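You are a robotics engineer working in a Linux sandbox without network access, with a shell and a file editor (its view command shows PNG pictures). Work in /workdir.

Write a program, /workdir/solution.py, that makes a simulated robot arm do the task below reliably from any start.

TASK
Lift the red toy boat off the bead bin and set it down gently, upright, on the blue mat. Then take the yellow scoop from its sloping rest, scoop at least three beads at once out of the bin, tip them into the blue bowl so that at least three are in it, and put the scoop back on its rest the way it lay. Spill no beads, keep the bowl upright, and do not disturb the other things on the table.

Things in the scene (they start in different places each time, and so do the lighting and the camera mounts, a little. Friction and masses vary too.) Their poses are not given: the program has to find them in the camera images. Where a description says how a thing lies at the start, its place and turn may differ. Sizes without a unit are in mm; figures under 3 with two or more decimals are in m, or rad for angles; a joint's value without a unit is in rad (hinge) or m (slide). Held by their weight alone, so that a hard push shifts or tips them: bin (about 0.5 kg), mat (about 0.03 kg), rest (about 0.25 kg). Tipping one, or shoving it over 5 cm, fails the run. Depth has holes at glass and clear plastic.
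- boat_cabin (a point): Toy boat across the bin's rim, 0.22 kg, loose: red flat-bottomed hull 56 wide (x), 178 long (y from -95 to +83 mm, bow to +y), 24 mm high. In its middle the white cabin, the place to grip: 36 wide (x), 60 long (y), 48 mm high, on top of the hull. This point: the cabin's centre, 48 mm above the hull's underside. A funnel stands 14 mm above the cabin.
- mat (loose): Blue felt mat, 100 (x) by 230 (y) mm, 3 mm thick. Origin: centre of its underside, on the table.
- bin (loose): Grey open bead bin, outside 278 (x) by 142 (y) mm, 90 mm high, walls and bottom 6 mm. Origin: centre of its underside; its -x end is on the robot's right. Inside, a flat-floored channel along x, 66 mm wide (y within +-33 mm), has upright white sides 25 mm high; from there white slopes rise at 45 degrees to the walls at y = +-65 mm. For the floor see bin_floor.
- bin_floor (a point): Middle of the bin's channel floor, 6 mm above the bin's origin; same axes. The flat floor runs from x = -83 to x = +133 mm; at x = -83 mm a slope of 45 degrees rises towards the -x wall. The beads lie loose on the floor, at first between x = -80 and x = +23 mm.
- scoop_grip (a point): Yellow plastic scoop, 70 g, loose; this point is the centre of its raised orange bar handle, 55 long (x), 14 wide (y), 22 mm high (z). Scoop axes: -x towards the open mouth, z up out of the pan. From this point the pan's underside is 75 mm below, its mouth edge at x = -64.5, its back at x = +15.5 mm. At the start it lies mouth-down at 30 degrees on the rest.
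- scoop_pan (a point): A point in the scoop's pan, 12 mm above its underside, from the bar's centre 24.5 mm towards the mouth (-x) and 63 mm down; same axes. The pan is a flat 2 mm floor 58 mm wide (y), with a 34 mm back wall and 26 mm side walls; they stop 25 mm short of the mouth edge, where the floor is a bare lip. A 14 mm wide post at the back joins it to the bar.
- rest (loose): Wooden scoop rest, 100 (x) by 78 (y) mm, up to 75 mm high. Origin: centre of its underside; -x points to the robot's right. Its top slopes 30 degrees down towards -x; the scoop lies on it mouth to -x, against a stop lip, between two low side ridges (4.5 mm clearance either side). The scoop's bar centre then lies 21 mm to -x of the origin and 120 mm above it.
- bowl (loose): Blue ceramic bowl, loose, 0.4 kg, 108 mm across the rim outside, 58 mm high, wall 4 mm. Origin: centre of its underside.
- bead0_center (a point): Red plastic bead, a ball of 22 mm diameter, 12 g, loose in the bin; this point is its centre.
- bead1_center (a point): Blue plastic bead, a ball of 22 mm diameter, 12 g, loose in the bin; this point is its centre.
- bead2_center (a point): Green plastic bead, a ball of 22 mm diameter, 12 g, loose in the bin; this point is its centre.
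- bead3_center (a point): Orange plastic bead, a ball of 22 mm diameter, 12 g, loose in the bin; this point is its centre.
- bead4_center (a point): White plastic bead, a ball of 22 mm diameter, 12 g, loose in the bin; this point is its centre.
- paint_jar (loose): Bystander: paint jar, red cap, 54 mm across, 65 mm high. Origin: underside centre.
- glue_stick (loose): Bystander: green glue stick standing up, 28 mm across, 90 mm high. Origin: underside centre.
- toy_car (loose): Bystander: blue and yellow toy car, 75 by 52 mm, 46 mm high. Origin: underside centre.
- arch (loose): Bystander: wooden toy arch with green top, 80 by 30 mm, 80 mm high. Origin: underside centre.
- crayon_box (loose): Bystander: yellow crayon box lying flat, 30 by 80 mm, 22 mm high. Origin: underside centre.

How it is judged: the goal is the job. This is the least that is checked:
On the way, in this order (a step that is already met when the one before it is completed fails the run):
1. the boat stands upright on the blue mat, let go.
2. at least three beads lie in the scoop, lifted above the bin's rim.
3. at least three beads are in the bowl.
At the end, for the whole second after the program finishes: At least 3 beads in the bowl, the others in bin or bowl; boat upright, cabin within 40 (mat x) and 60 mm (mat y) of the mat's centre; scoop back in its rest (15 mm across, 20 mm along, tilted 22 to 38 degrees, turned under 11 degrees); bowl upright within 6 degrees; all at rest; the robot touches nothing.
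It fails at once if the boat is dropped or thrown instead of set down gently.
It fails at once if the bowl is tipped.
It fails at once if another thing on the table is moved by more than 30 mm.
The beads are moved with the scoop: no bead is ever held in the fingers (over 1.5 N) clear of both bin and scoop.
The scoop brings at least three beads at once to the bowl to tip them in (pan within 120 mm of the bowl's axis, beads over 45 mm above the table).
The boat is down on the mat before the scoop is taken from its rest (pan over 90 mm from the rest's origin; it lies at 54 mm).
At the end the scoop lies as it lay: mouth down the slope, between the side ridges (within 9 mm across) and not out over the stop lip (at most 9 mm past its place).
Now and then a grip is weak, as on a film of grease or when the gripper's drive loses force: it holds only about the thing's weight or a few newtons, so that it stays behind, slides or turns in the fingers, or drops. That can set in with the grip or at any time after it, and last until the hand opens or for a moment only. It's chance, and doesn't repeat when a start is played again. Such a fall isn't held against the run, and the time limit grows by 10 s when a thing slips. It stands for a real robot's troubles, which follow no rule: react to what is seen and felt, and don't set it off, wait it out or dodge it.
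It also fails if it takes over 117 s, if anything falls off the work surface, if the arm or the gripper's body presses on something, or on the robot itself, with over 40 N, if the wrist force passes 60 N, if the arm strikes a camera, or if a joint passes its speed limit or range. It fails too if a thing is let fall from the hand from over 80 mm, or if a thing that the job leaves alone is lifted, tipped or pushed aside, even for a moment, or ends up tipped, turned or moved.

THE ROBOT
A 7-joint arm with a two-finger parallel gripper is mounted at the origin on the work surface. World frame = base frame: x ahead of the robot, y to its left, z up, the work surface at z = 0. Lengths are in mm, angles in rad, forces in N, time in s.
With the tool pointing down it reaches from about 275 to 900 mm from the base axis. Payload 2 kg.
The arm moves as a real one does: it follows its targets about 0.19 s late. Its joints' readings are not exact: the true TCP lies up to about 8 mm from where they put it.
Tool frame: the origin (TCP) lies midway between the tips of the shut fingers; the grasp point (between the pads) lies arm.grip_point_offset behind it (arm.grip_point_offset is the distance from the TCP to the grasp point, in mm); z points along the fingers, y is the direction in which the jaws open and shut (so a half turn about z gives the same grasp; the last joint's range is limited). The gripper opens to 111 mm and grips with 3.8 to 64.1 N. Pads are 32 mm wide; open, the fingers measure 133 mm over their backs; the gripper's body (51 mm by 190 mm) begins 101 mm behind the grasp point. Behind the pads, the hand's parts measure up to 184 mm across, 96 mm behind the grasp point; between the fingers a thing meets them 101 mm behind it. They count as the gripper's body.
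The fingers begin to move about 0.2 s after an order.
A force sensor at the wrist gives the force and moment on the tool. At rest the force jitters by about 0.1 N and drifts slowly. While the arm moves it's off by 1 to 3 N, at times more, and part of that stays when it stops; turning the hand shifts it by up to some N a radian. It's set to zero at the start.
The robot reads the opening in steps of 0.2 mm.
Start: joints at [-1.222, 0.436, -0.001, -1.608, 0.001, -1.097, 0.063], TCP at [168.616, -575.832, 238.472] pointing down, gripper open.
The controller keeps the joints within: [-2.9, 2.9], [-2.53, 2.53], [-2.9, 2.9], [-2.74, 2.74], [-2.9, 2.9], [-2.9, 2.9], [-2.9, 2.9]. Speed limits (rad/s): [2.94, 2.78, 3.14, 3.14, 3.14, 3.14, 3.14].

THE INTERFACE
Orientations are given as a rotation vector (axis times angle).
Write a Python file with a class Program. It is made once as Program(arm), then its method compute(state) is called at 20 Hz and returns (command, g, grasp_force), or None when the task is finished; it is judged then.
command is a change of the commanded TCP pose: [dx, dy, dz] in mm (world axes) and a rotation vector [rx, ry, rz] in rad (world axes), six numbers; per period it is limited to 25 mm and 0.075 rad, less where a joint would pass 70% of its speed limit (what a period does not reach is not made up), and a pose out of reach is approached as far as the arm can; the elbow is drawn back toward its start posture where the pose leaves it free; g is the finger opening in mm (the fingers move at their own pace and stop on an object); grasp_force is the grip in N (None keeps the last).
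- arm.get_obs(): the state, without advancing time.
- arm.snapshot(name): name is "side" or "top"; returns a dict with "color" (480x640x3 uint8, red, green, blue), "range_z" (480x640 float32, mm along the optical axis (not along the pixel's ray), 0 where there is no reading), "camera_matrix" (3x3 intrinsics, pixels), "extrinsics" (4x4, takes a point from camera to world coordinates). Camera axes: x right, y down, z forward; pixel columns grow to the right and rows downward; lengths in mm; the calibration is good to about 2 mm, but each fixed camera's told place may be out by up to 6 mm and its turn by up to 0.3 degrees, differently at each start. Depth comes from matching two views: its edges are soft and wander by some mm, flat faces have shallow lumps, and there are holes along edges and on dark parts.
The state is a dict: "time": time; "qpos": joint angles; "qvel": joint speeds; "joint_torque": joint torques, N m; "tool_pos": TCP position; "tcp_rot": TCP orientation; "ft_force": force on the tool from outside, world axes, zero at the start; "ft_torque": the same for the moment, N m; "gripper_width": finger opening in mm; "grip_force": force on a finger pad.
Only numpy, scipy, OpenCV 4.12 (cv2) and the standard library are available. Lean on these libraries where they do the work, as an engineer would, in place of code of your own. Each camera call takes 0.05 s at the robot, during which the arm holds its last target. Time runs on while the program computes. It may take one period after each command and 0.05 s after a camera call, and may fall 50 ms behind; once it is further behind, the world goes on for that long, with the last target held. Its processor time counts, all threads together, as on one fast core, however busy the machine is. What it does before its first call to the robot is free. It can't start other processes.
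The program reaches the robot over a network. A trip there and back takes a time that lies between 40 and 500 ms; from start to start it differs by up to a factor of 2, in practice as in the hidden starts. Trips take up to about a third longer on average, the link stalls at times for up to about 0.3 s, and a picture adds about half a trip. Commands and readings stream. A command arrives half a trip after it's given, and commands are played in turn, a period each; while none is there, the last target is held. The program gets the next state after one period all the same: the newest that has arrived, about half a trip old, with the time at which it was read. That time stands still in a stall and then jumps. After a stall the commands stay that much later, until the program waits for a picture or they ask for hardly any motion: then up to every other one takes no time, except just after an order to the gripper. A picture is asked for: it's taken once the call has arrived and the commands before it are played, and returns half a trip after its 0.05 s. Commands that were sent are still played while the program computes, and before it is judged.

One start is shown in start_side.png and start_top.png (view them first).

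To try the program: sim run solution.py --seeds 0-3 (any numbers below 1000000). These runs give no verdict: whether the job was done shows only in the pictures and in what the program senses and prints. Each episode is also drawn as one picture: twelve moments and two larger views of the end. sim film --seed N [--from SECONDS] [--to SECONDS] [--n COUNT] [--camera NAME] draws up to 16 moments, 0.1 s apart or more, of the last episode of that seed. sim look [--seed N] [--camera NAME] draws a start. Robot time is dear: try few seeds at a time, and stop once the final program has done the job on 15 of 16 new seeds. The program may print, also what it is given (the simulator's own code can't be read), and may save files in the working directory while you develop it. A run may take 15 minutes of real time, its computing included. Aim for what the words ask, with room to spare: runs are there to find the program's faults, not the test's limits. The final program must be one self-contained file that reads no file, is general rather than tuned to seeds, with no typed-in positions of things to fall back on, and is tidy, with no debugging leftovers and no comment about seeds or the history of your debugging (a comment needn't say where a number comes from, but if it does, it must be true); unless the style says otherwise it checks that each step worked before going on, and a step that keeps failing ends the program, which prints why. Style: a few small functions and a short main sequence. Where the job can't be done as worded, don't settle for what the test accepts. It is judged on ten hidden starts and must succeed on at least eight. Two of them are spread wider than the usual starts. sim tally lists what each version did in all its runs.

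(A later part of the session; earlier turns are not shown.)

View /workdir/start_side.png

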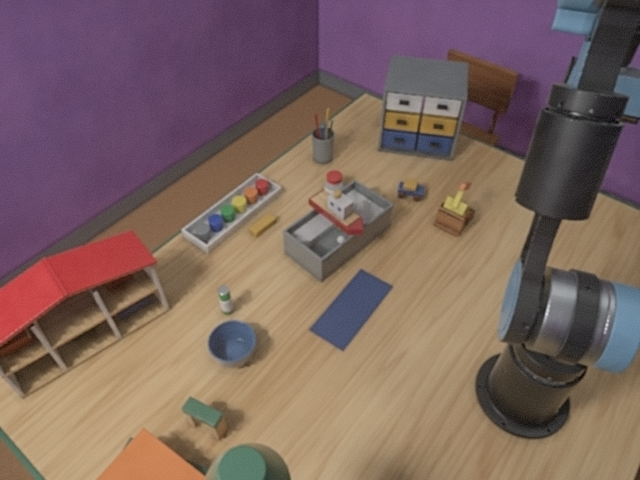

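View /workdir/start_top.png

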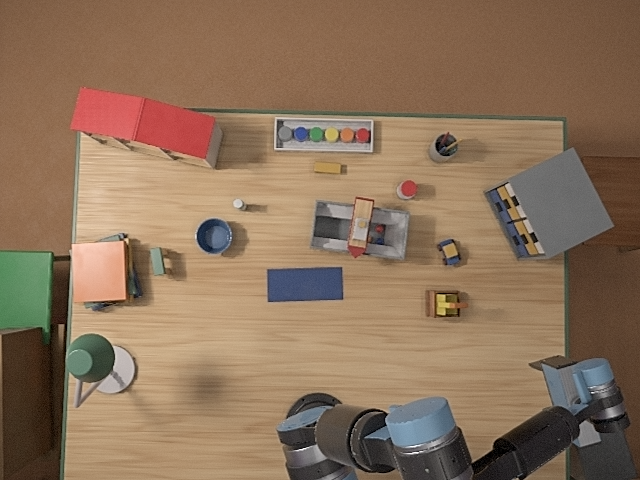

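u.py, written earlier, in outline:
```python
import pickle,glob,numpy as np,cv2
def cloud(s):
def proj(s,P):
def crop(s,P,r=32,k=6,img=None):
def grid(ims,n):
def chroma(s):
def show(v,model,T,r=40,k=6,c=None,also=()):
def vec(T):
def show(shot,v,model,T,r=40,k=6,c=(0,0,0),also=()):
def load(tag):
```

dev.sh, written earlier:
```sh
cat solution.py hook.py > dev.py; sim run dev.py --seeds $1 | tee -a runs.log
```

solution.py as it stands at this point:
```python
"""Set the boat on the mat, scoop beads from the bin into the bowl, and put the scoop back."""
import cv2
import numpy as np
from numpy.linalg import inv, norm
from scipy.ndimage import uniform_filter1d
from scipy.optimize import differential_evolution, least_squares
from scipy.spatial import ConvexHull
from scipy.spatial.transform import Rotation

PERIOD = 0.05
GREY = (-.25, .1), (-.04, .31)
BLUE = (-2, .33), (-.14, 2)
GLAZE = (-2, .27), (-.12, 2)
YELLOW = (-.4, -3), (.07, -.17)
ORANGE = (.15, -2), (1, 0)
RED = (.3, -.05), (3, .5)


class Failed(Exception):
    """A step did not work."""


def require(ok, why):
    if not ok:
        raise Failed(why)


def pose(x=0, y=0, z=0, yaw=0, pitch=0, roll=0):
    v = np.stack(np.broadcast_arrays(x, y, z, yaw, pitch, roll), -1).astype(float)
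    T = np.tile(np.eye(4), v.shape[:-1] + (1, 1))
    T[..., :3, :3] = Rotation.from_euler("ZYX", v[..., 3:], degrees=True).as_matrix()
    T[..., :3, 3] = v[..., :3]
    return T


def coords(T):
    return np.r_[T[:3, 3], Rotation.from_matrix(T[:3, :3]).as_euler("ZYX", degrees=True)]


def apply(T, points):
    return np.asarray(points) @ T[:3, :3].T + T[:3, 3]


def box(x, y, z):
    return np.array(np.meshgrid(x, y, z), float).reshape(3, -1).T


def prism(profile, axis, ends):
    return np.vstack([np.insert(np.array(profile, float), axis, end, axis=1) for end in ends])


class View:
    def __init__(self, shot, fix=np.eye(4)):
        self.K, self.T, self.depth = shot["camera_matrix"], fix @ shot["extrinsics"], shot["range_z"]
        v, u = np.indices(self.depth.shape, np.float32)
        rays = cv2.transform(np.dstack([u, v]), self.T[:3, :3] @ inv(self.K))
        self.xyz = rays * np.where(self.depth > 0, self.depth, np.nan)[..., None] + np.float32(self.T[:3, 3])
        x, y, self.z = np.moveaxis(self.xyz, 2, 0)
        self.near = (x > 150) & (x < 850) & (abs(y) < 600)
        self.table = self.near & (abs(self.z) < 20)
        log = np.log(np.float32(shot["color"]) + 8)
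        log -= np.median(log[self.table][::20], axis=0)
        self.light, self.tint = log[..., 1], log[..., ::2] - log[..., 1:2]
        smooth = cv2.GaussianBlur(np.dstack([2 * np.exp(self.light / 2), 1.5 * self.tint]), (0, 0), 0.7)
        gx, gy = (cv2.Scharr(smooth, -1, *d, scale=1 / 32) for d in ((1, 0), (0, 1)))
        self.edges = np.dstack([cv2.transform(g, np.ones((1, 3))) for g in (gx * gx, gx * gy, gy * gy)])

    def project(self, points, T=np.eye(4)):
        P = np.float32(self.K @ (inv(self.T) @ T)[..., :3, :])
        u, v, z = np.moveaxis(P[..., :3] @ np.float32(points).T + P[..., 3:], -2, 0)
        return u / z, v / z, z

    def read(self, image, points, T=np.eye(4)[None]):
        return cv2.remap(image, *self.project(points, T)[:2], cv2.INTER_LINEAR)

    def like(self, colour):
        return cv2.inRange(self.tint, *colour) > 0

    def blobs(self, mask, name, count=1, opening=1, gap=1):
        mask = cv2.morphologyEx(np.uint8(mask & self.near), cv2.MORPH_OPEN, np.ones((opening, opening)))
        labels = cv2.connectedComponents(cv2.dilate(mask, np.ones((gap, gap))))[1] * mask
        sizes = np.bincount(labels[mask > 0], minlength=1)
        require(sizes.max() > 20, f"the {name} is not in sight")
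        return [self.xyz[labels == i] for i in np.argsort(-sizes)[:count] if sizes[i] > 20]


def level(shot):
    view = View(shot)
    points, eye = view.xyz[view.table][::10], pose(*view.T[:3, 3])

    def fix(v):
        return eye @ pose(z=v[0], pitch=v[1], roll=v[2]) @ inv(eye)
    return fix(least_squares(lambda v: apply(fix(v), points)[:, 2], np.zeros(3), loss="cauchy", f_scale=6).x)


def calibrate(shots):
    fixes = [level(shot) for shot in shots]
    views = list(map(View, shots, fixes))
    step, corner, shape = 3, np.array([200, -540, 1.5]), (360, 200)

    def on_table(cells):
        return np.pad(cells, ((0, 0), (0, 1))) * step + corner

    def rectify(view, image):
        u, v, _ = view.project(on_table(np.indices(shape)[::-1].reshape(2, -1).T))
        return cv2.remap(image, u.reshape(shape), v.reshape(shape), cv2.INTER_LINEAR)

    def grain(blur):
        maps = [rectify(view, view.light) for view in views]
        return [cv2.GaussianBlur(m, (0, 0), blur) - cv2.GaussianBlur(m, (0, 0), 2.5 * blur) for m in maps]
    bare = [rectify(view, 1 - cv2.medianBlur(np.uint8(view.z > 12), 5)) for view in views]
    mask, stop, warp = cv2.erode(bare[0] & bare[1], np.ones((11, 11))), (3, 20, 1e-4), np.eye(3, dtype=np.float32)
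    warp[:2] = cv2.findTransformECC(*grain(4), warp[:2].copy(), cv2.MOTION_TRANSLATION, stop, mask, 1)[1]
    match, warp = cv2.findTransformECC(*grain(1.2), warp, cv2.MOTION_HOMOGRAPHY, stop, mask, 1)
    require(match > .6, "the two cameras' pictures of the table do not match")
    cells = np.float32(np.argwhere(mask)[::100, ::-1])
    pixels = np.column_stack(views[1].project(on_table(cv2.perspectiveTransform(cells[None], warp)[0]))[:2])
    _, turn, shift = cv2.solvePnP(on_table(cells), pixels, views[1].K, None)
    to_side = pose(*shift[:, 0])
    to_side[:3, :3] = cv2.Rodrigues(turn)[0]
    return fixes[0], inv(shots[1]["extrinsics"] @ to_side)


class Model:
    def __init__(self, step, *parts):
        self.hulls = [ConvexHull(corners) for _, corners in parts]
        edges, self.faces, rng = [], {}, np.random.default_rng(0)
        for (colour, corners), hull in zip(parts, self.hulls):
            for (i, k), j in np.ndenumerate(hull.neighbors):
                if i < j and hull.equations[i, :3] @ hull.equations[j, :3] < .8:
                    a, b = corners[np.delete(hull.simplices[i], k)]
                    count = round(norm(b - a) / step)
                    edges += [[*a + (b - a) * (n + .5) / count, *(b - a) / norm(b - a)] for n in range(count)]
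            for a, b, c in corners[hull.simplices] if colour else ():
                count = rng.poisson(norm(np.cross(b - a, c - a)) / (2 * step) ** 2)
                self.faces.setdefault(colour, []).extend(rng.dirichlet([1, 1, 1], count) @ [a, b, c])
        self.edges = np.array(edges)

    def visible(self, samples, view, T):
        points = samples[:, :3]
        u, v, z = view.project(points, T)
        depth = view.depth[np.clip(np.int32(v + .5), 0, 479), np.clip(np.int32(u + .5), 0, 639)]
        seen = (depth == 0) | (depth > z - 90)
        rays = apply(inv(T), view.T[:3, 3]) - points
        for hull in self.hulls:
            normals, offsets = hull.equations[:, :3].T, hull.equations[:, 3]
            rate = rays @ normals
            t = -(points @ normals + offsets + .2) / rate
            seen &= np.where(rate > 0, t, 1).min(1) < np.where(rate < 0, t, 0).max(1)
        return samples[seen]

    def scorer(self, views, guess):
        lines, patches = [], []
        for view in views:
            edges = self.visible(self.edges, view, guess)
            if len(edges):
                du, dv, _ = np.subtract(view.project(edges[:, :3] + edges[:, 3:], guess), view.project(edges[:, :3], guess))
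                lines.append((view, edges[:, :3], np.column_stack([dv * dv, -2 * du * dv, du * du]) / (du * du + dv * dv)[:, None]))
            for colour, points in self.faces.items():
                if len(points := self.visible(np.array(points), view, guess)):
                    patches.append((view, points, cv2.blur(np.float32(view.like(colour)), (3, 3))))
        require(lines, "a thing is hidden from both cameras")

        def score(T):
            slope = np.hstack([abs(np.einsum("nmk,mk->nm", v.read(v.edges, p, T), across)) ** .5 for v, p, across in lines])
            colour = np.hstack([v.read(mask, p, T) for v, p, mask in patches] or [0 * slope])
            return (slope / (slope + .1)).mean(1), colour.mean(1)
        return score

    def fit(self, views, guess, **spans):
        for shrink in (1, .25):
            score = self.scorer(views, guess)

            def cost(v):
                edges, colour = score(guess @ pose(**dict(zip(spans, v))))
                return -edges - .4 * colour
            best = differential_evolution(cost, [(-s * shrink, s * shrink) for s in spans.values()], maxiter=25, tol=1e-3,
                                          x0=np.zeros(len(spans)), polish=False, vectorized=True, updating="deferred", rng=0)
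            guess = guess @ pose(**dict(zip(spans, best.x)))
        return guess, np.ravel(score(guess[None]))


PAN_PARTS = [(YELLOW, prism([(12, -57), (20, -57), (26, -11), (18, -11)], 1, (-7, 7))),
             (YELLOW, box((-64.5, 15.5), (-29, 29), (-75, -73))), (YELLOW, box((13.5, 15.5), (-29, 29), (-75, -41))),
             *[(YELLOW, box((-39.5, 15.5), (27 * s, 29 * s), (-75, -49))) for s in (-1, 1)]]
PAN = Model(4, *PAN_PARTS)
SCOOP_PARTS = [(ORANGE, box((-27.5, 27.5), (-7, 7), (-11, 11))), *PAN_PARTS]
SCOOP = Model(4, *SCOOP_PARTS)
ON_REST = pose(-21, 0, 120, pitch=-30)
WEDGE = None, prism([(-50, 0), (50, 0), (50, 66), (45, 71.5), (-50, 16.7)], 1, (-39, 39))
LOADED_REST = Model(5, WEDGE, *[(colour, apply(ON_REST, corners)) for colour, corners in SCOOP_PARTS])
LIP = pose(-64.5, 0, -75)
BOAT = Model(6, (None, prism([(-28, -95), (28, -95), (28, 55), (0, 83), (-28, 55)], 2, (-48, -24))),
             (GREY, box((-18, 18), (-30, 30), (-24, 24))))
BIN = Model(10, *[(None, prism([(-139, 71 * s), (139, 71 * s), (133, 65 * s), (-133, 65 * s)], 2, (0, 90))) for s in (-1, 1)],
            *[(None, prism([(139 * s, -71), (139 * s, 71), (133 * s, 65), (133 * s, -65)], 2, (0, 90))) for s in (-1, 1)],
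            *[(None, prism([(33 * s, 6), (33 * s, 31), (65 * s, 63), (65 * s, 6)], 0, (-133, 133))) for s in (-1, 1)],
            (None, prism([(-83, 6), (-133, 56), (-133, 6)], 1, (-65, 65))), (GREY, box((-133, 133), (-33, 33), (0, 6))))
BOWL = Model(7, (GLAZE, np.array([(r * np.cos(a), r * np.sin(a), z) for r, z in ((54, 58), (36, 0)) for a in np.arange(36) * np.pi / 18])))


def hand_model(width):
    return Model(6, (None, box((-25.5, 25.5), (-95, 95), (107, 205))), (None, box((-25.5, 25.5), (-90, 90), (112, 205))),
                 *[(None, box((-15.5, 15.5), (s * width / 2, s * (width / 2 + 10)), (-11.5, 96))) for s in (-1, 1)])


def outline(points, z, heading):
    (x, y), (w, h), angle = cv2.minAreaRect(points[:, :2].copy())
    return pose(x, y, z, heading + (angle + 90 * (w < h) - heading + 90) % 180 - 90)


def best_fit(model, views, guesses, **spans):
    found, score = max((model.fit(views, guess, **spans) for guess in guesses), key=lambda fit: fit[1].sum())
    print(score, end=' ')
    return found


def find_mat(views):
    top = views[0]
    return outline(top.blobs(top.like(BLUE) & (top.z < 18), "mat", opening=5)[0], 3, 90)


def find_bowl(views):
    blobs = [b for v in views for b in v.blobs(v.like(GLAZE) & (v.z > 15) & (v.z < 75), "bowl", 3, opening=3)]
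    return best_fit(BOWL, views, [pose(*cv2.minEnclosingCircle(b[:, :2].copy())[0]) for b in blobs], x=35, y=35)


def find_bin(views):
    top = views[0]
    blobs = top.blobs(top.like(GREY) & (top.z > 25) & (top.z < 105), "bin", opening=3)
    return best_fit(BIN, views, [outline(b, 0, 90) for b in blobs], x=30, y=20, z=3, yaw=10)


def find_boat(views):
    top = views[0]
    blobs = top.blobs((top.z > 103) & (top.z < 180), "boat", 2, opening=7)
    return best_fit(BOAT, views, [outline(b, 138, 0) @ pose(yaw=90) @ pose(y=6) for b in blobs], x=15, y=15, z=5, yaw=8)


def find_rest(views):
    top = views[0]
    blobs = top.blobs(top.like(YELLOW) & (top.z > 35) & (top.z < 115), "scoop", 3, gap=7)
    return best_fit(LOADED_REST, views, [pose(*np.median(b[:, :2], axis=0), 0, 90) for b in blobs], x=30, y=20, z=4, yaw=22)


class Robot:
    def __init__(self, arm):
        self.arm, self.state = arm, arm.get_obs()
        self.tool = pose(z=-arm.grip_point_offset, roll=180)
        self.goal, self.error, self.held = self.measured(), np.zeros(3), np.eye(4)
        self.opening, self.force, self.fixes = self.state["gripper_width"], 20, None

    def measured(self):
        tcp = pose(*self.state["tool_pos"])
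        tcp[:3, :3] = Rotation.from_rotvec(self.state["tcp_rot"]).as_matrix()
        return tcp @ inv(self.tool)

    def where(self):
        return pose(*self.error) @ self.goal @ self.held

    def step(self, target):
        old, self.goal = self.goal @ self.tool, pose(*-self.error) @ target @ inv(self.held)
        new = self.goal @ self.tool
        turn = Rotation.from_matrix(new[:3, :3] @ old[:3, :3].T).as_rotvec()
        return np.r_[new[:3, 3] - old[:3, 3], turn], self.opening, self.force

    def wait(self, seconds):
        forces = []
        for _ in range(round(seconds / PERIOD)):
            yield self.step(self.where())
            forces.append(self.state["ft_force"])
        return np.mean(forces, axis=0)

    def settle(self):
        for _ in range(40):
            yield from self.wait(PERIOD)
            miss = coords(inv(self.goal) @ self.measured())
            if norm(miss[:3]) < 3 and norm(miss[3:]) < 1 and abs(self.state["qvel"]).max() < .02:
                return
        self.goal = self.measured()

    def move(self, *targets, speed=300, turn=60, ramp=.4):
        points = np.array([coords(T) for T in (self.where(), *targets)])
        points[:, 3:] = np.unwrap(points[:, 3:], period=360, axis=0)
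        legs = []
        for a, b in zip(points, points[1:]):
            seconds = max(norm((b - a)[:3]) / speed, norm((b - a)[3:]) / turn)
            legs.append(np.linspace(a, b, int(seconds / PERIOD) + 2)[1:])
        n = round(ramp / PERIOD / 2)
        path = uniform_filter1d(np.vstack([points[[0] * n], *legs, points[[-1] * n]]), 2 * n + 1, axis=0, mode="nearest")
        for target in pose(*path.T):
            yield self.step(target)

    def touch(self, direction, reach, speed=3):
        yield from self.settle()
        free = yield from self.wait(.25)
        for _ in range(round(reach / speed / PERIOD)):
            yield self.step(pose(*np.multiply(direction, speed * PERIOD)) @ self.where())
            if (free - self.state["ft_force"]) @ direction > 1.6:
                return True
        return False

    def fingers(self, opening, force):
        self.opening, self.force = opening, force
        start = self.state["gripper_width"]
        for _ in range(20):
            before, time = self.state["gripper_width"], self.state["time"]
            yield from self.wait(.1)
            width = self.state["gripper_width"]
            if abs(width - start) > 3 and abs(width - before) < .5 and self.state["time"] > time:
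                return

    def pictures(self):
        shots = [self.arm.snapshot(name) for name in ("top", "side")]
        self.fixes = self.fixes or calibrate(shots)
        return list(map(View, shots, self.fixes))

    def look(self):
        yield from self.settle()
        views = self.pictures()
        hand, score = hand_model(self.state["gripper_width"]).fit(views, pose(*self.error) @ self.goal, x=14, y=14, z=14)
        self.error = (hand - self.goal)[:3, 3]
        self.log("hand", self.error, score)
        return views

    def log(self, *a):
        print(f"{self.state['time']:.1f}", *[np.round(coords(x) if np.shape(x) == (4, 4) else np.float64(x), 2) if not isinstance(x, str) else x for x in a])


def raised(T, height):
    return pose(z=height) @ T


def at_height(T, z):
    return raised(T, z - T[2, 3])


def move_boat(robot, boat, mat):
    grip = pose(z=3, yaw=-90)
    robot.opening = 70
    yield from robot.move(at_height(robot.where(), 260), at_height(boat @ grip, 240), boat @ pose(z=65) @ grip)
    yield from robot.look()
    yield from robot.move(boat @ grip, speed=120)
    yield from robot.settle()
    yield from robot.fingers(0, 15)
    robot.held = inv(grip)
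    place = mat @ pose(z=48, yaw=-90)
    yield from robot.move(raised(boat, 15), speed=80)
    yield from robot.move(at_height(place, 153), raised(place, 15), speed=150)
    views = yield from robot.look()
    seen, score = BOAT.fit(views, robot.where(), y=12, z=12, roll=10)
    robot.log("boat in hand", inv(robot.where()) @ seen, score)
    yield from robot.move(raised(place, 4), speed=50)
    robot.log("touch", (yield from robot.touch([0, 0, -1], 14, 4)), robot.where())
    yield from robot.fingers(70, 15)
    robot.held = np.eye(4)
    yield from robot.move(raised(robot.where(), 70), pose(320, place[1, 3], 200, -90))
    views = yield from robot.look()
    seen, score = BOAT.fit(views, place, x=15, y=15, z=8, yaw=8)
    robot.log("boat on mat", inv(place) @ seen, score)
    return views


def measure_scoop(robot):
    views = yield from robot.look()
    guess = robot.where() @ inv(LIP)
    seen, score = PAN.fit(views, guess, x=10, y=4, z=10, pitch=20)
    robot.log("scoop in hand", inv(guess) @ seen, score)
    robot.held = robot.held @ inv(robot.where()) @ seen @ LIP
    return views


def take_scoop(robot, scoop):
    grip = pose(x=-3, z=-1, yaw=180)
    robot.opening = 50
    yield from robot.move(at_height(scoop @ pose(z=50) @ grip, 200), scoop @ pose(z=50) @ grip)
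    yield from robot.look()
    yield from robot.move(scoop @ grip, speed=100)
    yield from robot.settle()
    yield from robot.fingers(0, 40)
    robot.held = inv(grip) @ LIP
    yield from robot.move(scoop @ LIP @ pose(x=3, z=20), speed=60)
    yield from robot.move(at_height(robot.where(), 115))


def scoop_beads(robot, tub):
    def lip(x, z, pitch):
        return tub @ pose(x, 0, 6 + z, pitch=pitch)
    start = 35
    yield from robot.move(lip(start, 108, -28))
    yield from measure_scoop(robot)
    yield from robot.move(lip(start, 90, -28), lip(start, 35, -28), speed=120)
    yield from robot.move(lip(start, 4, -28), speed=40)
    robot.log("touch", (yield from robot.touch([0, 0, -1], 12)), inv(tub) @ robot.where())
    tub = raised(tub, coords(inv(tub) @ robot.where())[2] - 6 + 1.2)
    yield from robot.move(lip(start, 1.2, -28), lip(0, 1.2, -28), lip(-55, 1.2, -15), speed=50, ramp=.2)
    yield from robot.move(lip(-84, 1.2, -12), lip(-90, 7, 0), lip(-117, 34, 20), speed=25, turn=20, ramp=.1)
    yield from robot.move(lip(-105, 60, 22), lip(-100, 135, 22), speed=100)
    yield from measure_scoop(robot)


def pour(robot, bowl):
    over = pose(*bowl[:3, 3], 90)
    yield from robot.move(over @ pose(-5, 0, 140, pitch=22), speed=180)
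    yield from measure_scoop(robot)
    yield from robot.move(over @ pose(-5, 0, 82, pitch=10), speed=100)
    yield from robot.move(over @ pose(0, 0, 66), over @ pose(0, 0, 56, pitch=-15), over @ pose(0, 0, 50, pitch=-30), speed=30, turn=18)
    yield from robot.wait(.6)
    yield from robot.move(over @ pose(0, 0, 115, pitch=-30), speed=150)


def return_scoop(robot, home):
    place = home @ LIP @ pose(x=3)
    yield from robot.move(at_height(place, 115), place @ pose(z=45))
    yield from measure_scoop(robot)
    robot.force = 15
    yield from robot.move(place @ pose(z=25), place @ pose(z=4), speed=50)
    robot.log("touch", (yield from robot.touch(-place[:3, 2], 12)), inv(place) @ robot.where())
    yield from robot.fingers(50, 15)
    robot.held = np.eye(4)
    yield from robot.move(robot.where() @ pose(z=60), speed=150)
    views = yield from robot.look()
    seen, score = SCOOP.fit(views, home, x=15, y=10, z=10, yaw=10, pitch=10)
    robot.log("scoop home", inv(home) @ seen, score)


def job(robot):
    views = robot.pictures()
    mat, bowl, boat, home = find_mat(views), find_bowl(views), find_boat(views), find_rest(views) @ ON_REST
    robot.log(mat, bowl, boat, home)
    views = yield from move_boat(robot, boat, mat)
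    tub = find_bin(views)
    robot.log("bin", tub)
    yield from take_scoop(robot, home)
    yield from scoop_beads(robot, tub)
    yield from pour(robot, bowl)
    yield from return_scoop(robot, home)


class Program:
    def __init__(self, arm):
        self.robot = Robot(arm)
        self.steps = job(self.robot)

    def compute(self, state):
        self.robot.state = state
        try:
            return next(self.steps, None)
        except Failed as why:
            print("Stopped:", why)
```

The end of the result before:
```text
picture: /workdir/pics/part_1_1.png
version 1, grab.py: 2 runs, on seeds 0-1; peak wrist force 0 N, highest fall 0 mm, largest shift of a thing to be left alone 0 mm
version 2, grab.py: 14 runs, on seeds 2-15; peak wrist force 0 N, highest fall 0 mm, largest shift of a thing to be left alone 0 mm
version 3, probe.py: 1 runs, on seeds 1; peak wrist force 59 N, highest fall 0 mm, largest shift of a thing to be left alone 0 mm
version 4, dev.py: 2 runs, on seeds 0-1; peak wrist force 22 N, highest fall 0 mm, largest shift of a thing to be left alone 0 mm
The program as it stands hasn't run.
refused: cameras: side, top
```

```bash
cd /workdir; cat > exp.py <<'E'

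def job(robot):
    views = robot.pictures()
    mat, boat = find_mat(views), find_boat(views)
    grip = pose(z=3, yaw=-90)
    robot.opening = 70
    def chk(name):
        yield from robot.settle()
        f = yield from robot.wait(.5)
        views = robot.pictures()
        seen, score = BOAT.fit(views, robot.where(), x=5, y=12, z=20, roll=15)
        robot.log(name, f, inv(robot.where()) @ seen, score, robot.state['gripper_width'])
    yield from robot.move(at_height(robot.where(), 260), at_height(boat @ grip, 240), boat @ pose(z=65) @ grip)
    yield from robot.look()
    yield from robot.move(boat @ grip, speed=120)
    yield from robot.settle()
    yield from robot.fingers(0, 15)
    robot.held = inv(grip)
    yield from chk('gripped')
    place = mat @ pose(z=48, yaw=-90)
    yield from robot.move(raised(boat, 25), speed=80)
    yield from chk('lifted')
    yield from chk('lifted')
    yield from robot.move(at_height(place, 163), speed=150)
    yield from chk('carried')
    yield from robot.move(raised(place, 25), speed=150)
    yield from chk('low')
    robot.log("touch", (yield from robot.touch([0, 0, -1], 35, 5)), robot.where())
    yield from chk('down')
E
cat solution.py exp.py hook.py > dev.py; sim run dev.py --seeds 1
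```

```text
seed 1: ran (29.79 s, 0.58 s of it while the program computed)
  peaks (forces smoothed over 0.04 s; joint_speed as a share of its limit): {'wrist_N': 22.63, 'joint_speed': 0.26}
  printed:
    rec 8864
    [0.57544166 0.7571346 ] 6.0 hand [-2.02  6.35  1.11] [0.54 0.  ]
    10.6 gripped [0.22 0.63 0.18] [ 1.4  -1.8   2.4  -0.    0.   -1.64] [0.57 0.81] 35.86
    12.8 lifted [ 0.19  1.09 -1.73] [ 1.04 -0.66  1.89  0.    0.   -1.75] [0.58 0.78] 35.86
    13.9 lifted [ 0.37  1.   -1.76] [ 1.51 -0.58  1.57  0.    0.   -2.88] [0.58 0.78] 35.86
    19.1 carried [-0.07  0.18 -1.82] [ 3.81 -1.28 -3.96  0.    0.   -8.64] [0.58 0.62] 35.86
    21.7 low [-0.02 -0.07 -1.81] [ 5.04  2.21 -4.67  0.    0.   -0.51] [0.61 0.67] 35.86
    27.2 touch 1.0 [435.02 -34.51  53.25   0.22   0.     0.  ]
    27.7 down [-1.19  3.41 14.57] [ 4.45  4.47  0.37  0.    0.   -2.33] [0.64 0.77] 36.1
seed 1 drawn, picture: /workdir/pics/film_20_1.png
1 run
```

```bash
cd /workdir; python3 - <<'E'
s=open('solution.py').read()
def rep(a,b):
    global s
    assert a in s,a
    s=s.replace(a,b)
a=s.index('    def visible');b=s.index('    def scorer')
s=s[:a]+'''    def hides(self, points, eye):
        hidden = False
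        for hull in self.hulls:
            normals, offsets = hull.equations[:, :3].T, hull.equations[:, 3]
            rate = (eye - points) @ normals
            t = -(points @ normals + offsets + .2) / rate
            hidden |= np.where(rate > 0, t, 1).min(1) > np.where(rate < 0, t, 0).max(1)
        return hidden

    def visible(self, samples, view, T):
        points = apply(T, samples[:, :3])
        u, v, z = view.project(points)
        depth = view.depth[np.clip(np.int32(v + .5), 0, 479), np.clip(np.int32(u + .5), 0, 639)]
        seen = (depth == 0) | (depth > z - 90)
        for model, at in [(self, T), *view.blockers]:
            seen &= ~model.hides(apply(inv(at), points), apply(inv(at), view.T[:3, 3]))
        return samples[seen]

'''+s[b:]
rep("        self.near =","        self.blockers = []\n        self.near =")
rep('''            if norm(miss[:3]) < 3 and norm(miss[3:]) < 1 and abs(self.state["qvel"]).max() < .02:
                return
''','''            if norm(miss[:3]) < 2.5 and norm(miss[3:]) < .7:
                return (yield from self.wait(.2))
        self.log("resync", miss)
''')
rep('''        hand, score = hand_model(self.state["gripper_width"]).fit(views, pose(*self.error) @ self.goal, x=14, y=14, z=14)
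''','''        model = hand_model(self.state["gripper_width"])
        hand, score = model.fit(views, pose(*self.error) @ self.goal, x=14, y=14, z=14)
        for view in views:
            view.blockers.append((model, hand))
''')
rep("grip = pose(z=3, yaw=-90)","grip = pose(z=-3, yaw=-90)")
rep('''    yield from robot.move(raised(boat, 15), speed=80)
    yield from robot.move(at_height(place, 153), raised(place, 15), speed=150)
    views = yield from robot.look()
    seen, score = BOAT.fit(views, robot.where(), y=12, z=12, roll=10)
''','''    yield from robot.move(raised(boat, 20), speed=80)
    views = yield from robot.look()
    seen, score = BOAT.fit(views, robot.where(), x=4, y=12, z=25, roll=15)
    robot.log("boat lifted", inv(robot.where()) @ seen, score, robot.state["ft_force"])
    yield from robot.move(at_height(place, 158), raised(place, 25), speed=150)
    views = yield from robot.look()
    seen, score = BOAT.fit(views, robot.where(), x=4, y=12, z=25, roll=15)
''')
rep("PAN.fit","SCOOP.fit");rep("PAN = Model(4, *PAN_PARTS)\n","")
rep("    print(score, end=' ')\n","")
open('solution.py','w').write(s)
E
bash dev.sh 0-2
```

```text
seed 0: ran (63.2 s, 2.01 s of it while the program computed)
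  peaks (forces smoothed over 0.04 s; joint_speed as a share of its limit): {'wrist_N': 19.35, 'joint_speed': 0.36}
  printed:
    rec 10171
    0.0 [443.54 122.09   3.    84.25   0.     0.  ] [ 449.91 -291.75    0.      0.      0.      0.  ] [630.56   1.95 139.59  85.83   0.     0.  ] [585.37 368.83 118.09  83.95 -30.    -0.  ]
    5.1 hand [7.13 4.54 5.59] [0.54 0.  ]
    9.0 hand [5.91 5.35 6.59] [0.51 0.  ]
    9.0 boat lifted [ 1.5  -3.38  2.67  0.    0.    2.88] [0.57 0.83] [-1.32 -0.5  -2.08]
    12.9 hand [7.02 6.5  6.46] [0.56 0.  ]
    12.9 boat in hand [-3.27  6.65  7.62  0.    0.   -4.13] [0.59 0.9 ]
    15.5 touch 1.0 [443.54 122.09  53.2   -5.75   0.     0.  ]
    18.2 hand [5.84 5.88 6.2 ] [0.56 0.  ]
    18.2 boat on mat [-2.01  4.81  5.17  0.7   0.    0.  ] [0.62 0.8 ]
    18.2 bin [632.32 -16.71   1.57  81.84   0.     0.  ]
    21.4 hand [6.36 5.3  5.35] [0.59 0.  ]
    28.1 hand [7.54 3.18 5.17] [0.61 0.  ]
    28.1 scoop in hand [-0.5   0.79  4.98  0.   -3.64 -0.  ] [0.65 0.57]
    34.4 touch 1.0 [ 35.    -0.     3.55   0.   -28.    -0.  ]
    42.0 hand [7.2  5.88 3.66] [0.63 0.  ]
    42.0 scoop in hand [ 1.43  0.72  4.26 -0.    3.08  0.  ] [0.61 0.28]
    45.2 hand [7.84 5.33 6.3 ] [0.6 0. ]
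    45.2 scoop in hand [ -7.11  -3.83 -11.9    0.    -5.77   0.  ] [0.6  0.33]
    54.7 hand [7.06 4.86 4.51] [0.57 0.  ]
    54.7 scoop in hand [-1.29 -3.75 -4.97 -0.    3.88  0.  ] [0.56 0.93]
    58.8 touch 1.0 [-0.    0.    0.55  0.    0.    0.  ]
    61.0 hand [7.5  4.69 3.75] [0.58 0.  ]
    61.0 scoop home [ 3.89  7.42 10.64  9.47 -3.08  0.  ] [0.54 0.78]
seed 1: ran (67.33 s, 2.13 s of it while the program computed)
  peaks (forces smoothed over 0.04 s; joint_speed as a share of its limit): {'wrist_N': 21.52, 'joint_speed': 0.42}
  printed:
    rec 10173
    0.0 [435.02 -34.51   3.    90.22   0.     0.  ] [455.27 366.     0.     0.     0.     0.  ] [615.38  52.2  140.62  94.86   0.     0.  ] [ 460.68 -279.3   117.76   90.88  -30.      0.  ]
    5.4 hand [-2.25  6.25  1.92] [0.54 0.  ]
    9.5 hand [-2.34  6.08  3.11] [0.55 0.  ]
    9.5 boat lifted [ 1.65 -3.45  2.23  0.    0.    1.96] [0.58 0.89] [ 0.29  1.15 -2.22]
    13.4 hand [-1.06  7.15  2.07] [0.58 0.  ]
    13.4 boat in hand [ 1.05  3.09  1.37  0.    0.   -5.19] [0.65 0.75]
    18.6 touch 1.0 [435.02 -34.51  43.2    0.22   0.     0.  ]
    21.2 hand [-1.34  5.13  2.11] [0.59 0.  ]
    21.2 boat on mat [ 2.57  0.23 -0.61 -0.14  0.    0.  ] [0.65 0.76]
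    21.2 bin [611.93  62.14  -1.28  97.79   0.     0.  ]
    24.2 hand [-0.52  1.65  1.42] [0.63 0.  ]
    31.0 hand [-1.16  4.69  4.06] [0.61 0.  ]
    31.0 scoop in hand [-4.81 -0.91 -1.08 -0.   -5.13  0.  ] [0.63 0.59]
    37.9 touch 1.0 [ 35.   -0.    0.4  -0.  -28.    0. ]
    45.7 hand [-1.77  8.64  2.01] [0.61 0.  ]
    45.7 scoop in hand [ 4.37  0.26  3.27  0.    1.58 -0.  ] [0.63 0.36]
    49.9 hand [-6.38  8.49  1.51] [0.62 0.  ]
    49.9 scoop in hand [ 7.88 -0.83 -8.09  0.    7.77 -0.  ] [0.68 0.51]
    59.3 hand [-0.57  2.75  3.81] [0.65 0.  ]
    59.3 scoop in hand [-10.46   0.08   4.08  -0.    -7.37   0.  ] [0.62 0.67]
    62.9 touch 1.0 [-0.  -0.   1.9 -0.   0.  -0. ]
    65.1 hand [-0.54  1.44  0.76] [0.61 0.  ]
    65.1 scoop home [-18.33  -0.3    3.39   0.32  11.68  -0.05] [0.63 0.7 ]
seed 2: ran (63.7 s, 2.62 s of it while the program computed)
  peaks (forces smoothed over 0.04 s; joint_speed as a share of its limit): {'wrist_N': 20.97, 'joint_speed': 0.29}
  printed:
    rec 10174
    0.0 [466.65  17.93   3.    86.14   0.     0.  ] [ 604.99 -222.58    0.      0.      0.      0.  ] [624.55  16.53 134.77  72.05   0.     0.  ] [492.5  321.64 117.16  94.39 -30.     0.  ]
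    5.7 hand [4.21 3.42 5.46] [0.53 0.  ]
    9.8 hand [3.74 3.88 6.51] [0.51 0.  ]
    9.8 boat lifted [ 0.5  -1.25  4.71  0.    0.   -0.74] [0.6  0.84] [ 0.16  0.03 -1.91]
    13.3 hand [2.79 3.95 5.71] [0.54 0.  ]
    13.3 boat in hand [ 0.02  3.21  8.39  0.    0.   -1.65] [0.61 0.87]
    17.3 touch 1.0 [466.65  17.93  47.8   -3.86   0.     0.  ]
    20.2 hand [1.73 2.37 6.34] [0.59 0.  ]
    20.2 boat on mat [ 4.48  1.83 -5.27  0.09  0.    0.  ] [0.64 0.68]
    20.2 bin [623.88  11.98   2.1   83.16   0.     0.  ]
    23.3 hand [0.96 5.29 4.92] [0.61 0.  ]
    29.6 hand [3.82 2.08 5.77] [0.63 0.  ]
    29.6 scoop in hand [ 0.32  0.18  4.48 -0.   -2.88  0.  ] [0.65 0.52]
    36.0 touch 1.0 [ 35.     0.     2.65   0.   -28.     0.  ]
    43.7 hand [3.44 5.44 4.37] [0.66 0.  ]
    43.7 scoop in hand [ 0.21  0.38  5.18  0.    3.98 -0.  ] [0.64 0.28]
    46.4 hand [4.29 4.18 5.6 ] [0.6 0. ]
    46.4 scoop in hand [ 0.4  -0.13 -1.94  0.   -1.69 -0.  ] [0.62 0.27]
    55.2 hand [1.81 4.89 3.95] [0.62 0.  ]
    55.2 scoop in hand [-1.29 -1.6  -6.04 -0.   -1.99 -0.  ] [0.63 0.54]
    59.3 touch 1.0 [-0.    0.   -0.35  0.    0.    0.  ]
    61.4 hand [1.79 4.46 3.13] [0.6 0. ]
    61.4 scoop home [-1.23 -1.39 -0.12  2.85 -1.98 -0.01] [0.64 0.57]
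seed 0 drawn, picture: /workdir/pics/film_23_0.png
seed 1 drawn, picture: /workdir/pics/film_23_1.png
seed 2 drawn, picture: /workdir/pics/film_23_2.png
3 run
```

```bash
cd /workdir; cat > lk.py <<'E'
import sys
from u import *
import solution as S
# lk.py tags looks : crops around the held thing, with the model as believed after that look
tags=sys.argv[1].split(',');ks=[int(k) for k in sys.argv[2].split(',')];ims=[]
for t in tags:
    r=load(t)
    for k in ks:
        if k>=len(r['looks']): continue
        sh,V=r['looks'][k];T=S.pose(*sh[0]['error'])@sh[0]['goal']
        ims+=[show(s,v,None,T,40,4,(0,0,-45)) for s,v in zip(sh,V)]
cv2.imwrite('v.png',grid(ims,int(sys.argv[3]) if len(sys.argv)>3 else 6))
E
python3 lk.py 10171,10173,10174 5,6,7,8,9,10
```

View /workdir/v.png

View /workdir/pics/film_23_0.png

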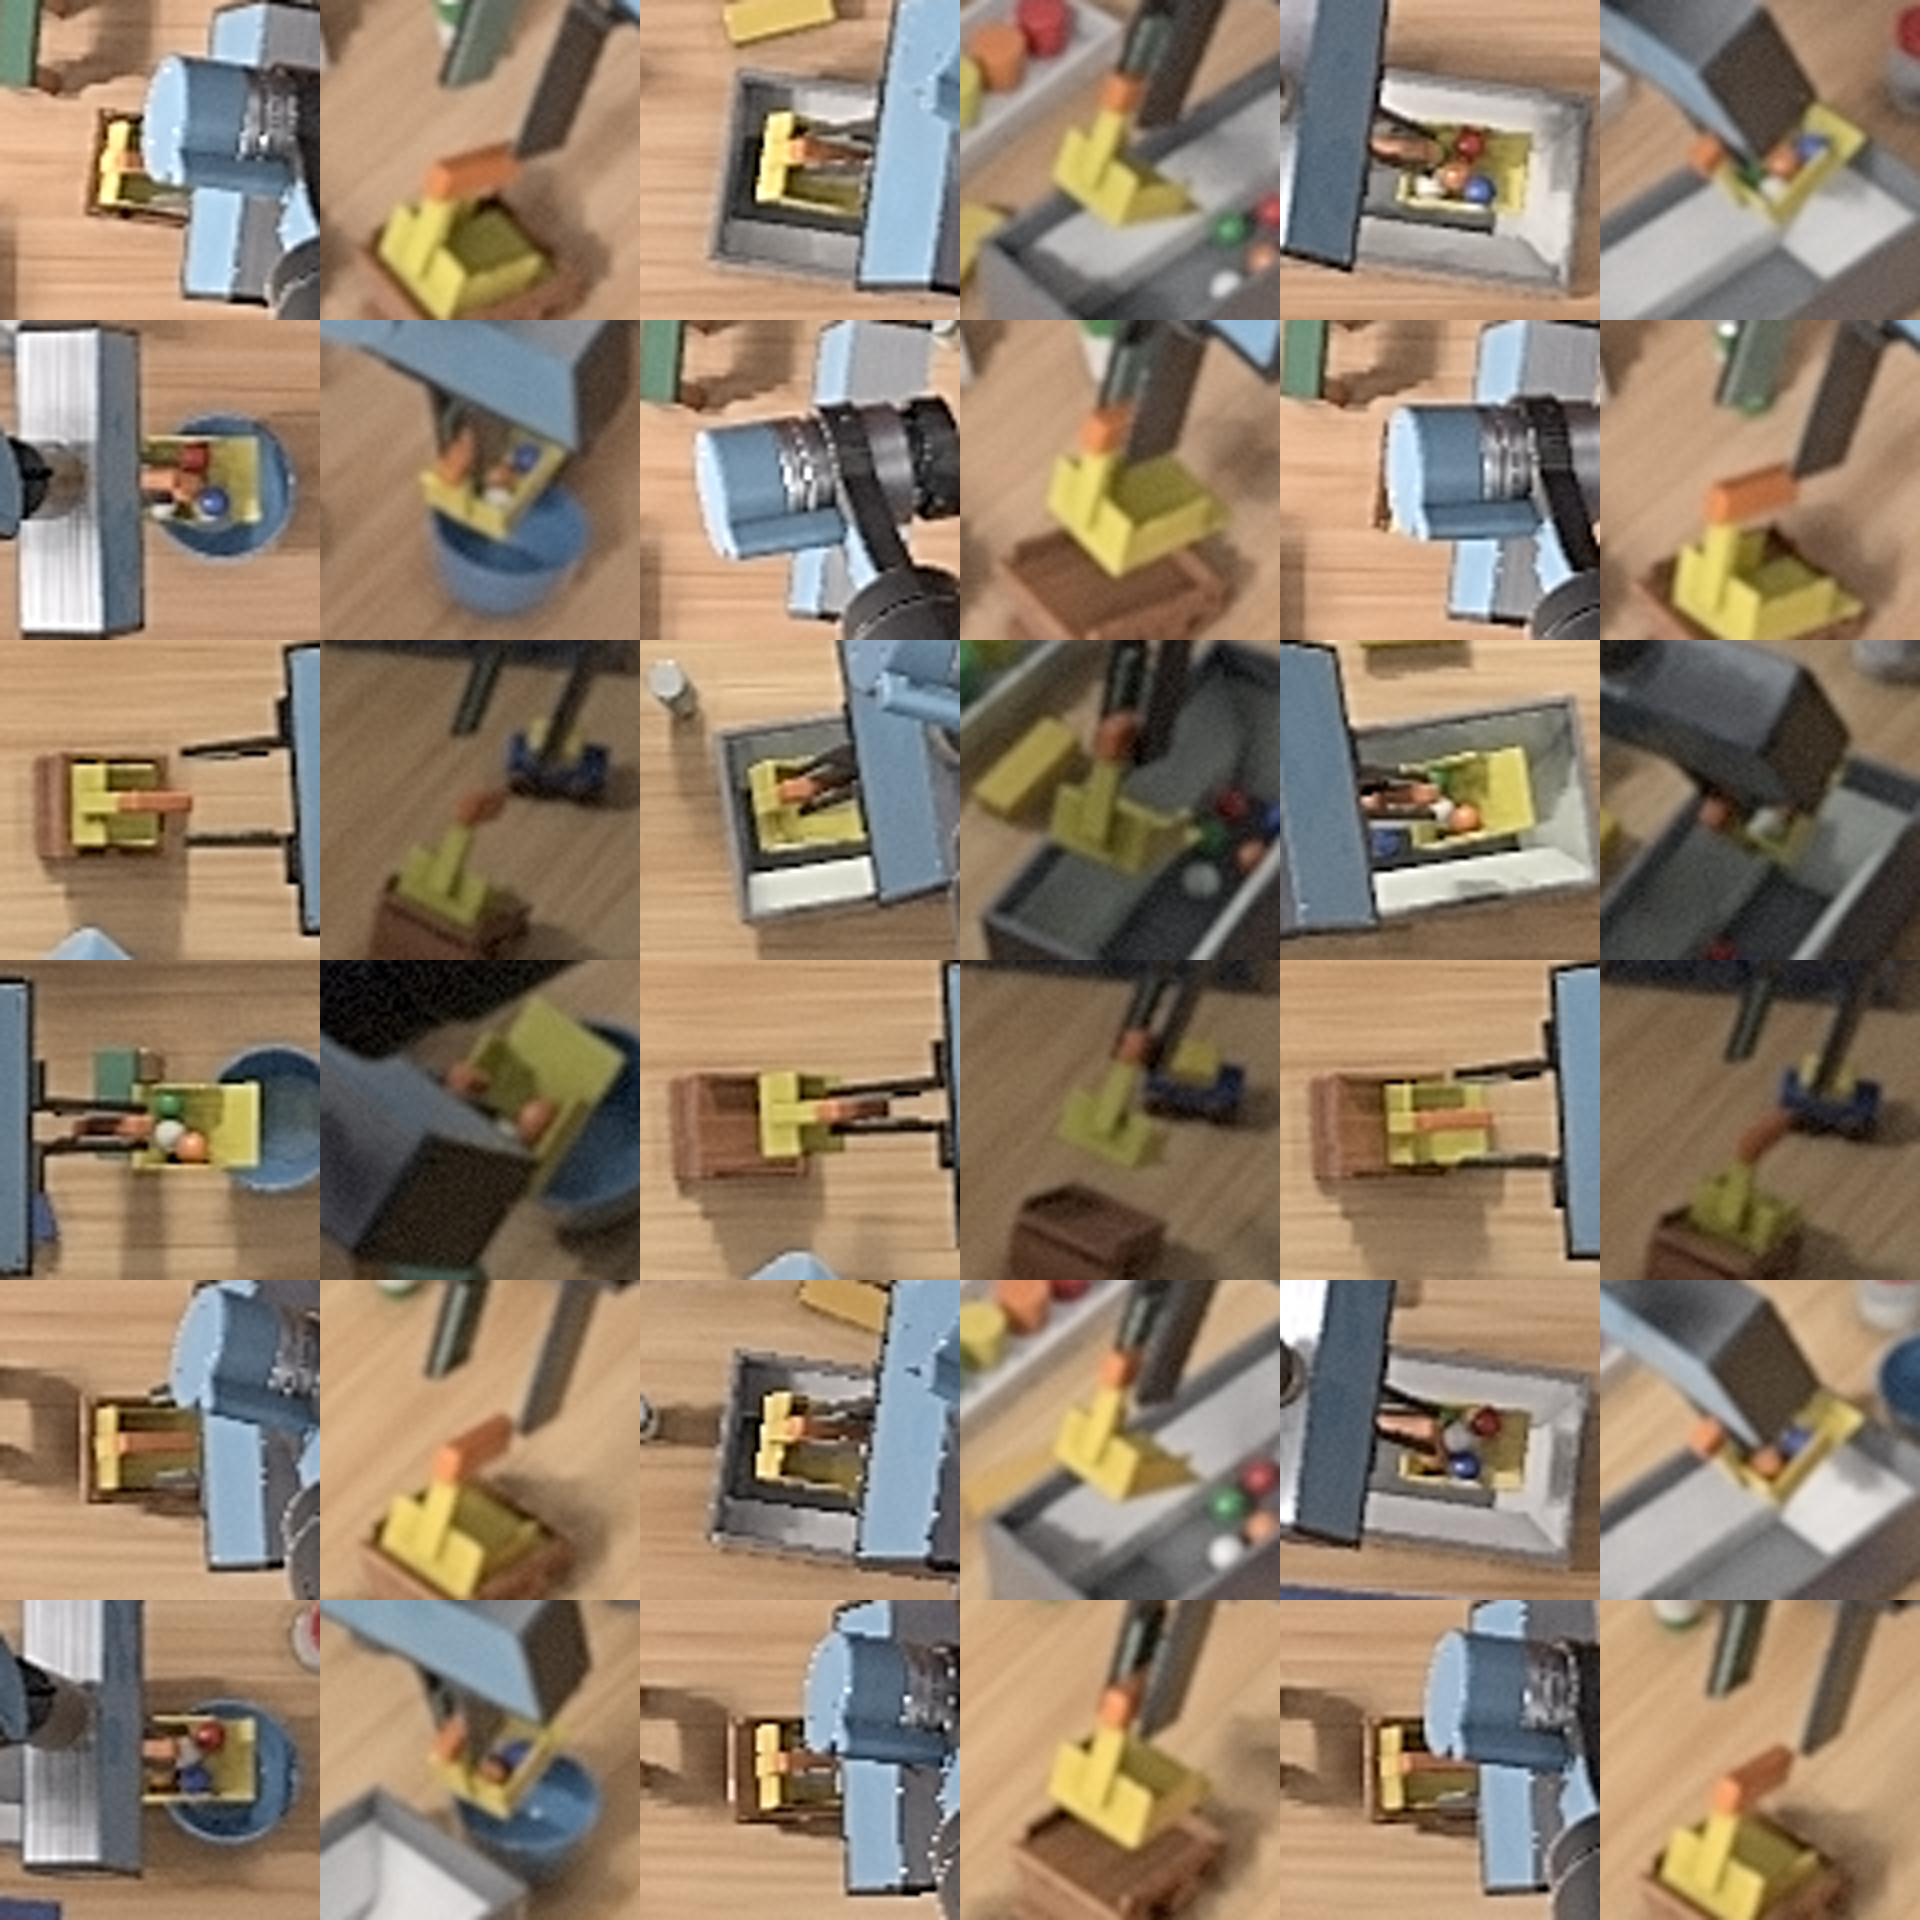

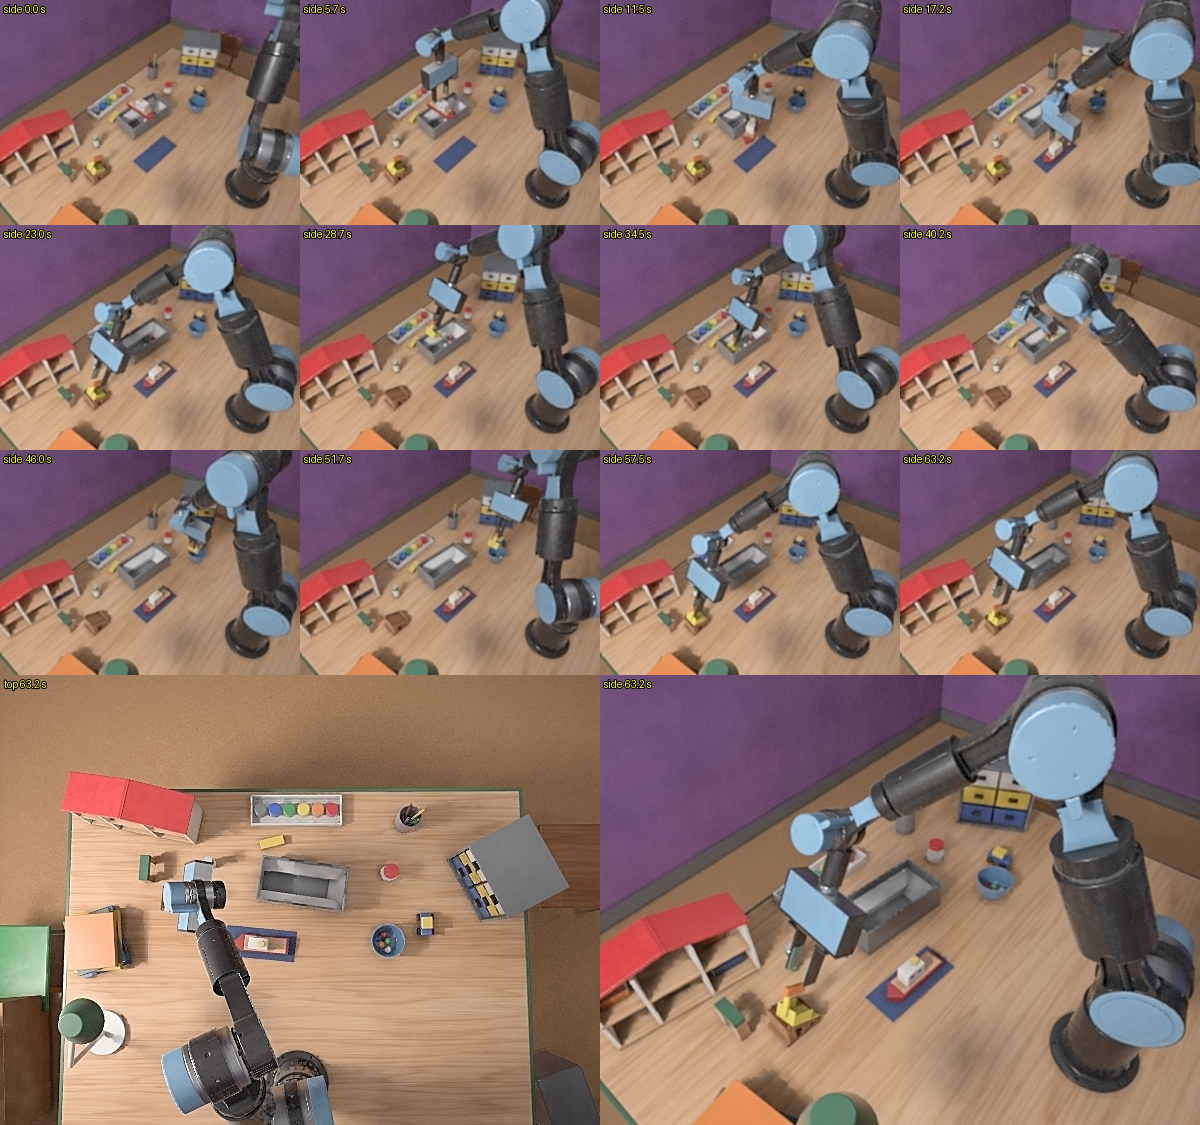

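```bash
cd /workdir; cat > bench.py <<'E'
from u import *
import solution as S, time, os
from solution import pose,coords,inv
def data():
    st=[]
    for d in D:
        sh=[d['top0'],d['side0']];fx=S.calibrate(sh);V=list(map(S.View,sh,fx))
        st.append((sh,fx,S.find_boat(V),S.find_rest(V)))
    return st
if not os.path.exists('data/bench.pkl'): pickle.dump(data(),open('data/bench.pkl','wb'))
ST=pickle.load(open('data/bench.pkl','rb'))
RUNS=[pickle.load(open(f'data/r{t}.pkl','rb')) for t in (10171,10173,10174)]
def bench(name,show=False):
    t=time.process_time();b=[];s=[]
    for sh,fx,boat,rest in ST:
        V=list(map(S.View,sh,fx))
        b.append(coords(S.BOAT.fit(V,S.at_height(boat,138)@pose(1,-3,4,0,0,3),x=4,y=12,z=20,roll=15)[0])[[2,5]]-[138,0])
        home=S.at_height(rest,0)@S.ON_REST
        s.append(coords(inv(home)@S.SCOOP.fit(V,home@pose(3,1,-3,0,5),x=10,y=4,z=10,pitch=20)[0])[[0,1,2,4]])
    h=[];hs=[]
    for r in RUNS:
        hh=[];e=r['shots'][4]['error'];ee=[]
        for k in (5,6,7,8,9):
            sh=r['shots'][2*k:2*k+2];V=list(map(S.View,sh,r['fixes']));m=S.hand_model(sh[0]['state']['gripper_width'])
            H,_=m.fit(V,pose(*e)@sh[0]['goal'],x=14,y=14,z=14);ee.append((H-sh[0]['goal'])[:3,3])
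            for v in V:v.blockers=[(m,H)]
            if k>5:
                g=H@inv(pose(x=-3,z=-1,yaw=180));T,sc=S.SCOOP.fit(V,g,x=10,y=4,z=10,pitch=20);hh.append(coords(inv(g)@T)[[0,1,2,4]])
        if show: print(*hh);print('   hand',*ee)
        h.append(np.std(hh,0));hs.append(np.std(ee,0))
    print(name,'boat',np.mean(b,0),np.std(b,0),'scoop',np.mean(s,0),np.std(s,0),'inhand',np.mean(h,0),'hand',np.mean(hs,0),round(time.process_time()-t,1),flush=True)
def variant(name,*reps,show=False):
    import types
    src=open('solution.py').read()
    for a,b in reps:
        assert a in src,a
        src=src.replace(a,b)
    global S
    S=types.ModuleType('S');exec(src,S.__dict__);bench(name,show)
E
cat > b1.py <<'E'
from bench import *
from multiprocessing import Pool
cv2.setNumThreads(1)
VS=[('base',),('iter',('maxiter=25, tol=1e-3','maxiter=80, tol=1e-5')),
('col0.1',('.4 * colour','.1 * colour')),('sat.3',('slope + .1','slope + .3')),('sat.04',('slope + .1','slope + .04')),
('chroma3',('1.5 * self.tint','3 * self.tint')),('chroma.7',('1.5 * self.tint','.7 * self.tint')),('blur1.1',('(0, 0), 0.7','(0, 0), 1.1')),('blur.4',('(0, 0), 0.7','(0, 0), .4')),
('norm',('        self.blockers = []\n','        self.blockers = []\n'),('for g in (gx * gx, gx * gy, gy * gy)])\n','for g in (gx * gx, gx * gy, gy * gy)])\n        self.edges *= .01/(cv2.GaussianBlur(self.edges[...,0]+self.edges[...,2],(0,0),2)+.001)[...,None]\n'),('(slope / (slope + .1))','(slope**2*50)')),
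]
def f(v): variant(*v)
with Pool(4) as p:p.map(f,VS,1)
E
OMP_NUM_THREADS=1 OPENBLAS_NUM_THREADS=1 python3 bench.py; OMP_NUM_THREADS=1 OPENBLAS_NUM_THREADS=1 python3 b1.py
```

```text
col0.1 boat [ 0.14 -0.62] [1.41 0.8 ] scoop [-0.63  0.36 -0.01 -1.59] [0.91 0.45 1.19 0.53] inhand [3.98 1.17 4.46 3.05] hand [1.32 1.68 1.03] 7.8
base boat [ 0.16 -0.51] [1.88 0.88] scoop [-0.96 -0.04 -0.24 -1.65] [0.97 0.26 1.15 0.53] inhand [2.57 1.03 3.75 2.39] hand [1.32 1.68 1.03] 9.4
sat.3 boat [ 1.47 -0.08] [2.57 1.  ] scoop [-1.02 -0.02 -0.1  -1.68] [0.91 0.32 1.05 0.53] inhand [2.36 1.3  5.16 2.8 ] hand [1.41 1.81 1.07] 9.6
sat.04 boat [-0.16 -0.55] [1.94 0.7 ] scoop [-1.35 -0.31 -0.56 -1.84] [1.37 0.3  1.38 0.76] inhand [2.64 1.21 3.59 2.42] hand [1.31 1.65 1.06] 7.1
chroma.7 boat [ 0.62 -0.57] [1.87 0.91] scoop [-0.77 -0.04 -0.   -1.76] [1.13 0.32 1.   0.57] inhand [2.63 1.48 4.87 2.69] hand [1.31 1.87 0.94] 6.8
chroma3 boat [ 0.26 -0.51] [1.83 0.78] scoop [-1.21 -0.13 -0.58 -1.63] [1.1  0.29 1.31 0.62] inhand [2.96 1.17 4.38 2.77] hand [1.36 1.67 1.06] 8.1
blur1.1 boat [ 0.09 -0.56] [2.45 1.05] scoop [-1.55 -0.21 -0.54 -1.82] [1.15 0.36 1.32 0.51] inhand [2.97 1.3  3.86 2.57] hand [1.41 1.79 1.06] 7.6
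blur.4 boat [ 0.75 -0.4 ] [1.92 1.02] scoop [-0.92 -0.07 -0.25 -1.67] [1.   0.32 1.17 0.64] inhand [2.38 1.21 4.96 2.62] hand [1.33 1.64 1.  ] 8.1
iter boat [ 0.22 -0.61] [1.87 0.81] scoop [-0.94 -0.04 -0.21 -1.67] [1.05 0.33 1.18 0.52] inhand [2.63 1.16 3.92 2.37] hand [1.3  1.68 1.05] 26.6
norm boat [ 1.8  -0.62] [1.77 1.09] scoop [-0.92  0.43  0.37 -1.87] [0.9  0.45 0.92 0.61] inhand [3.48 1.32 4.69 2.98] hand [1.52 1.89 0.99] 8.7
```

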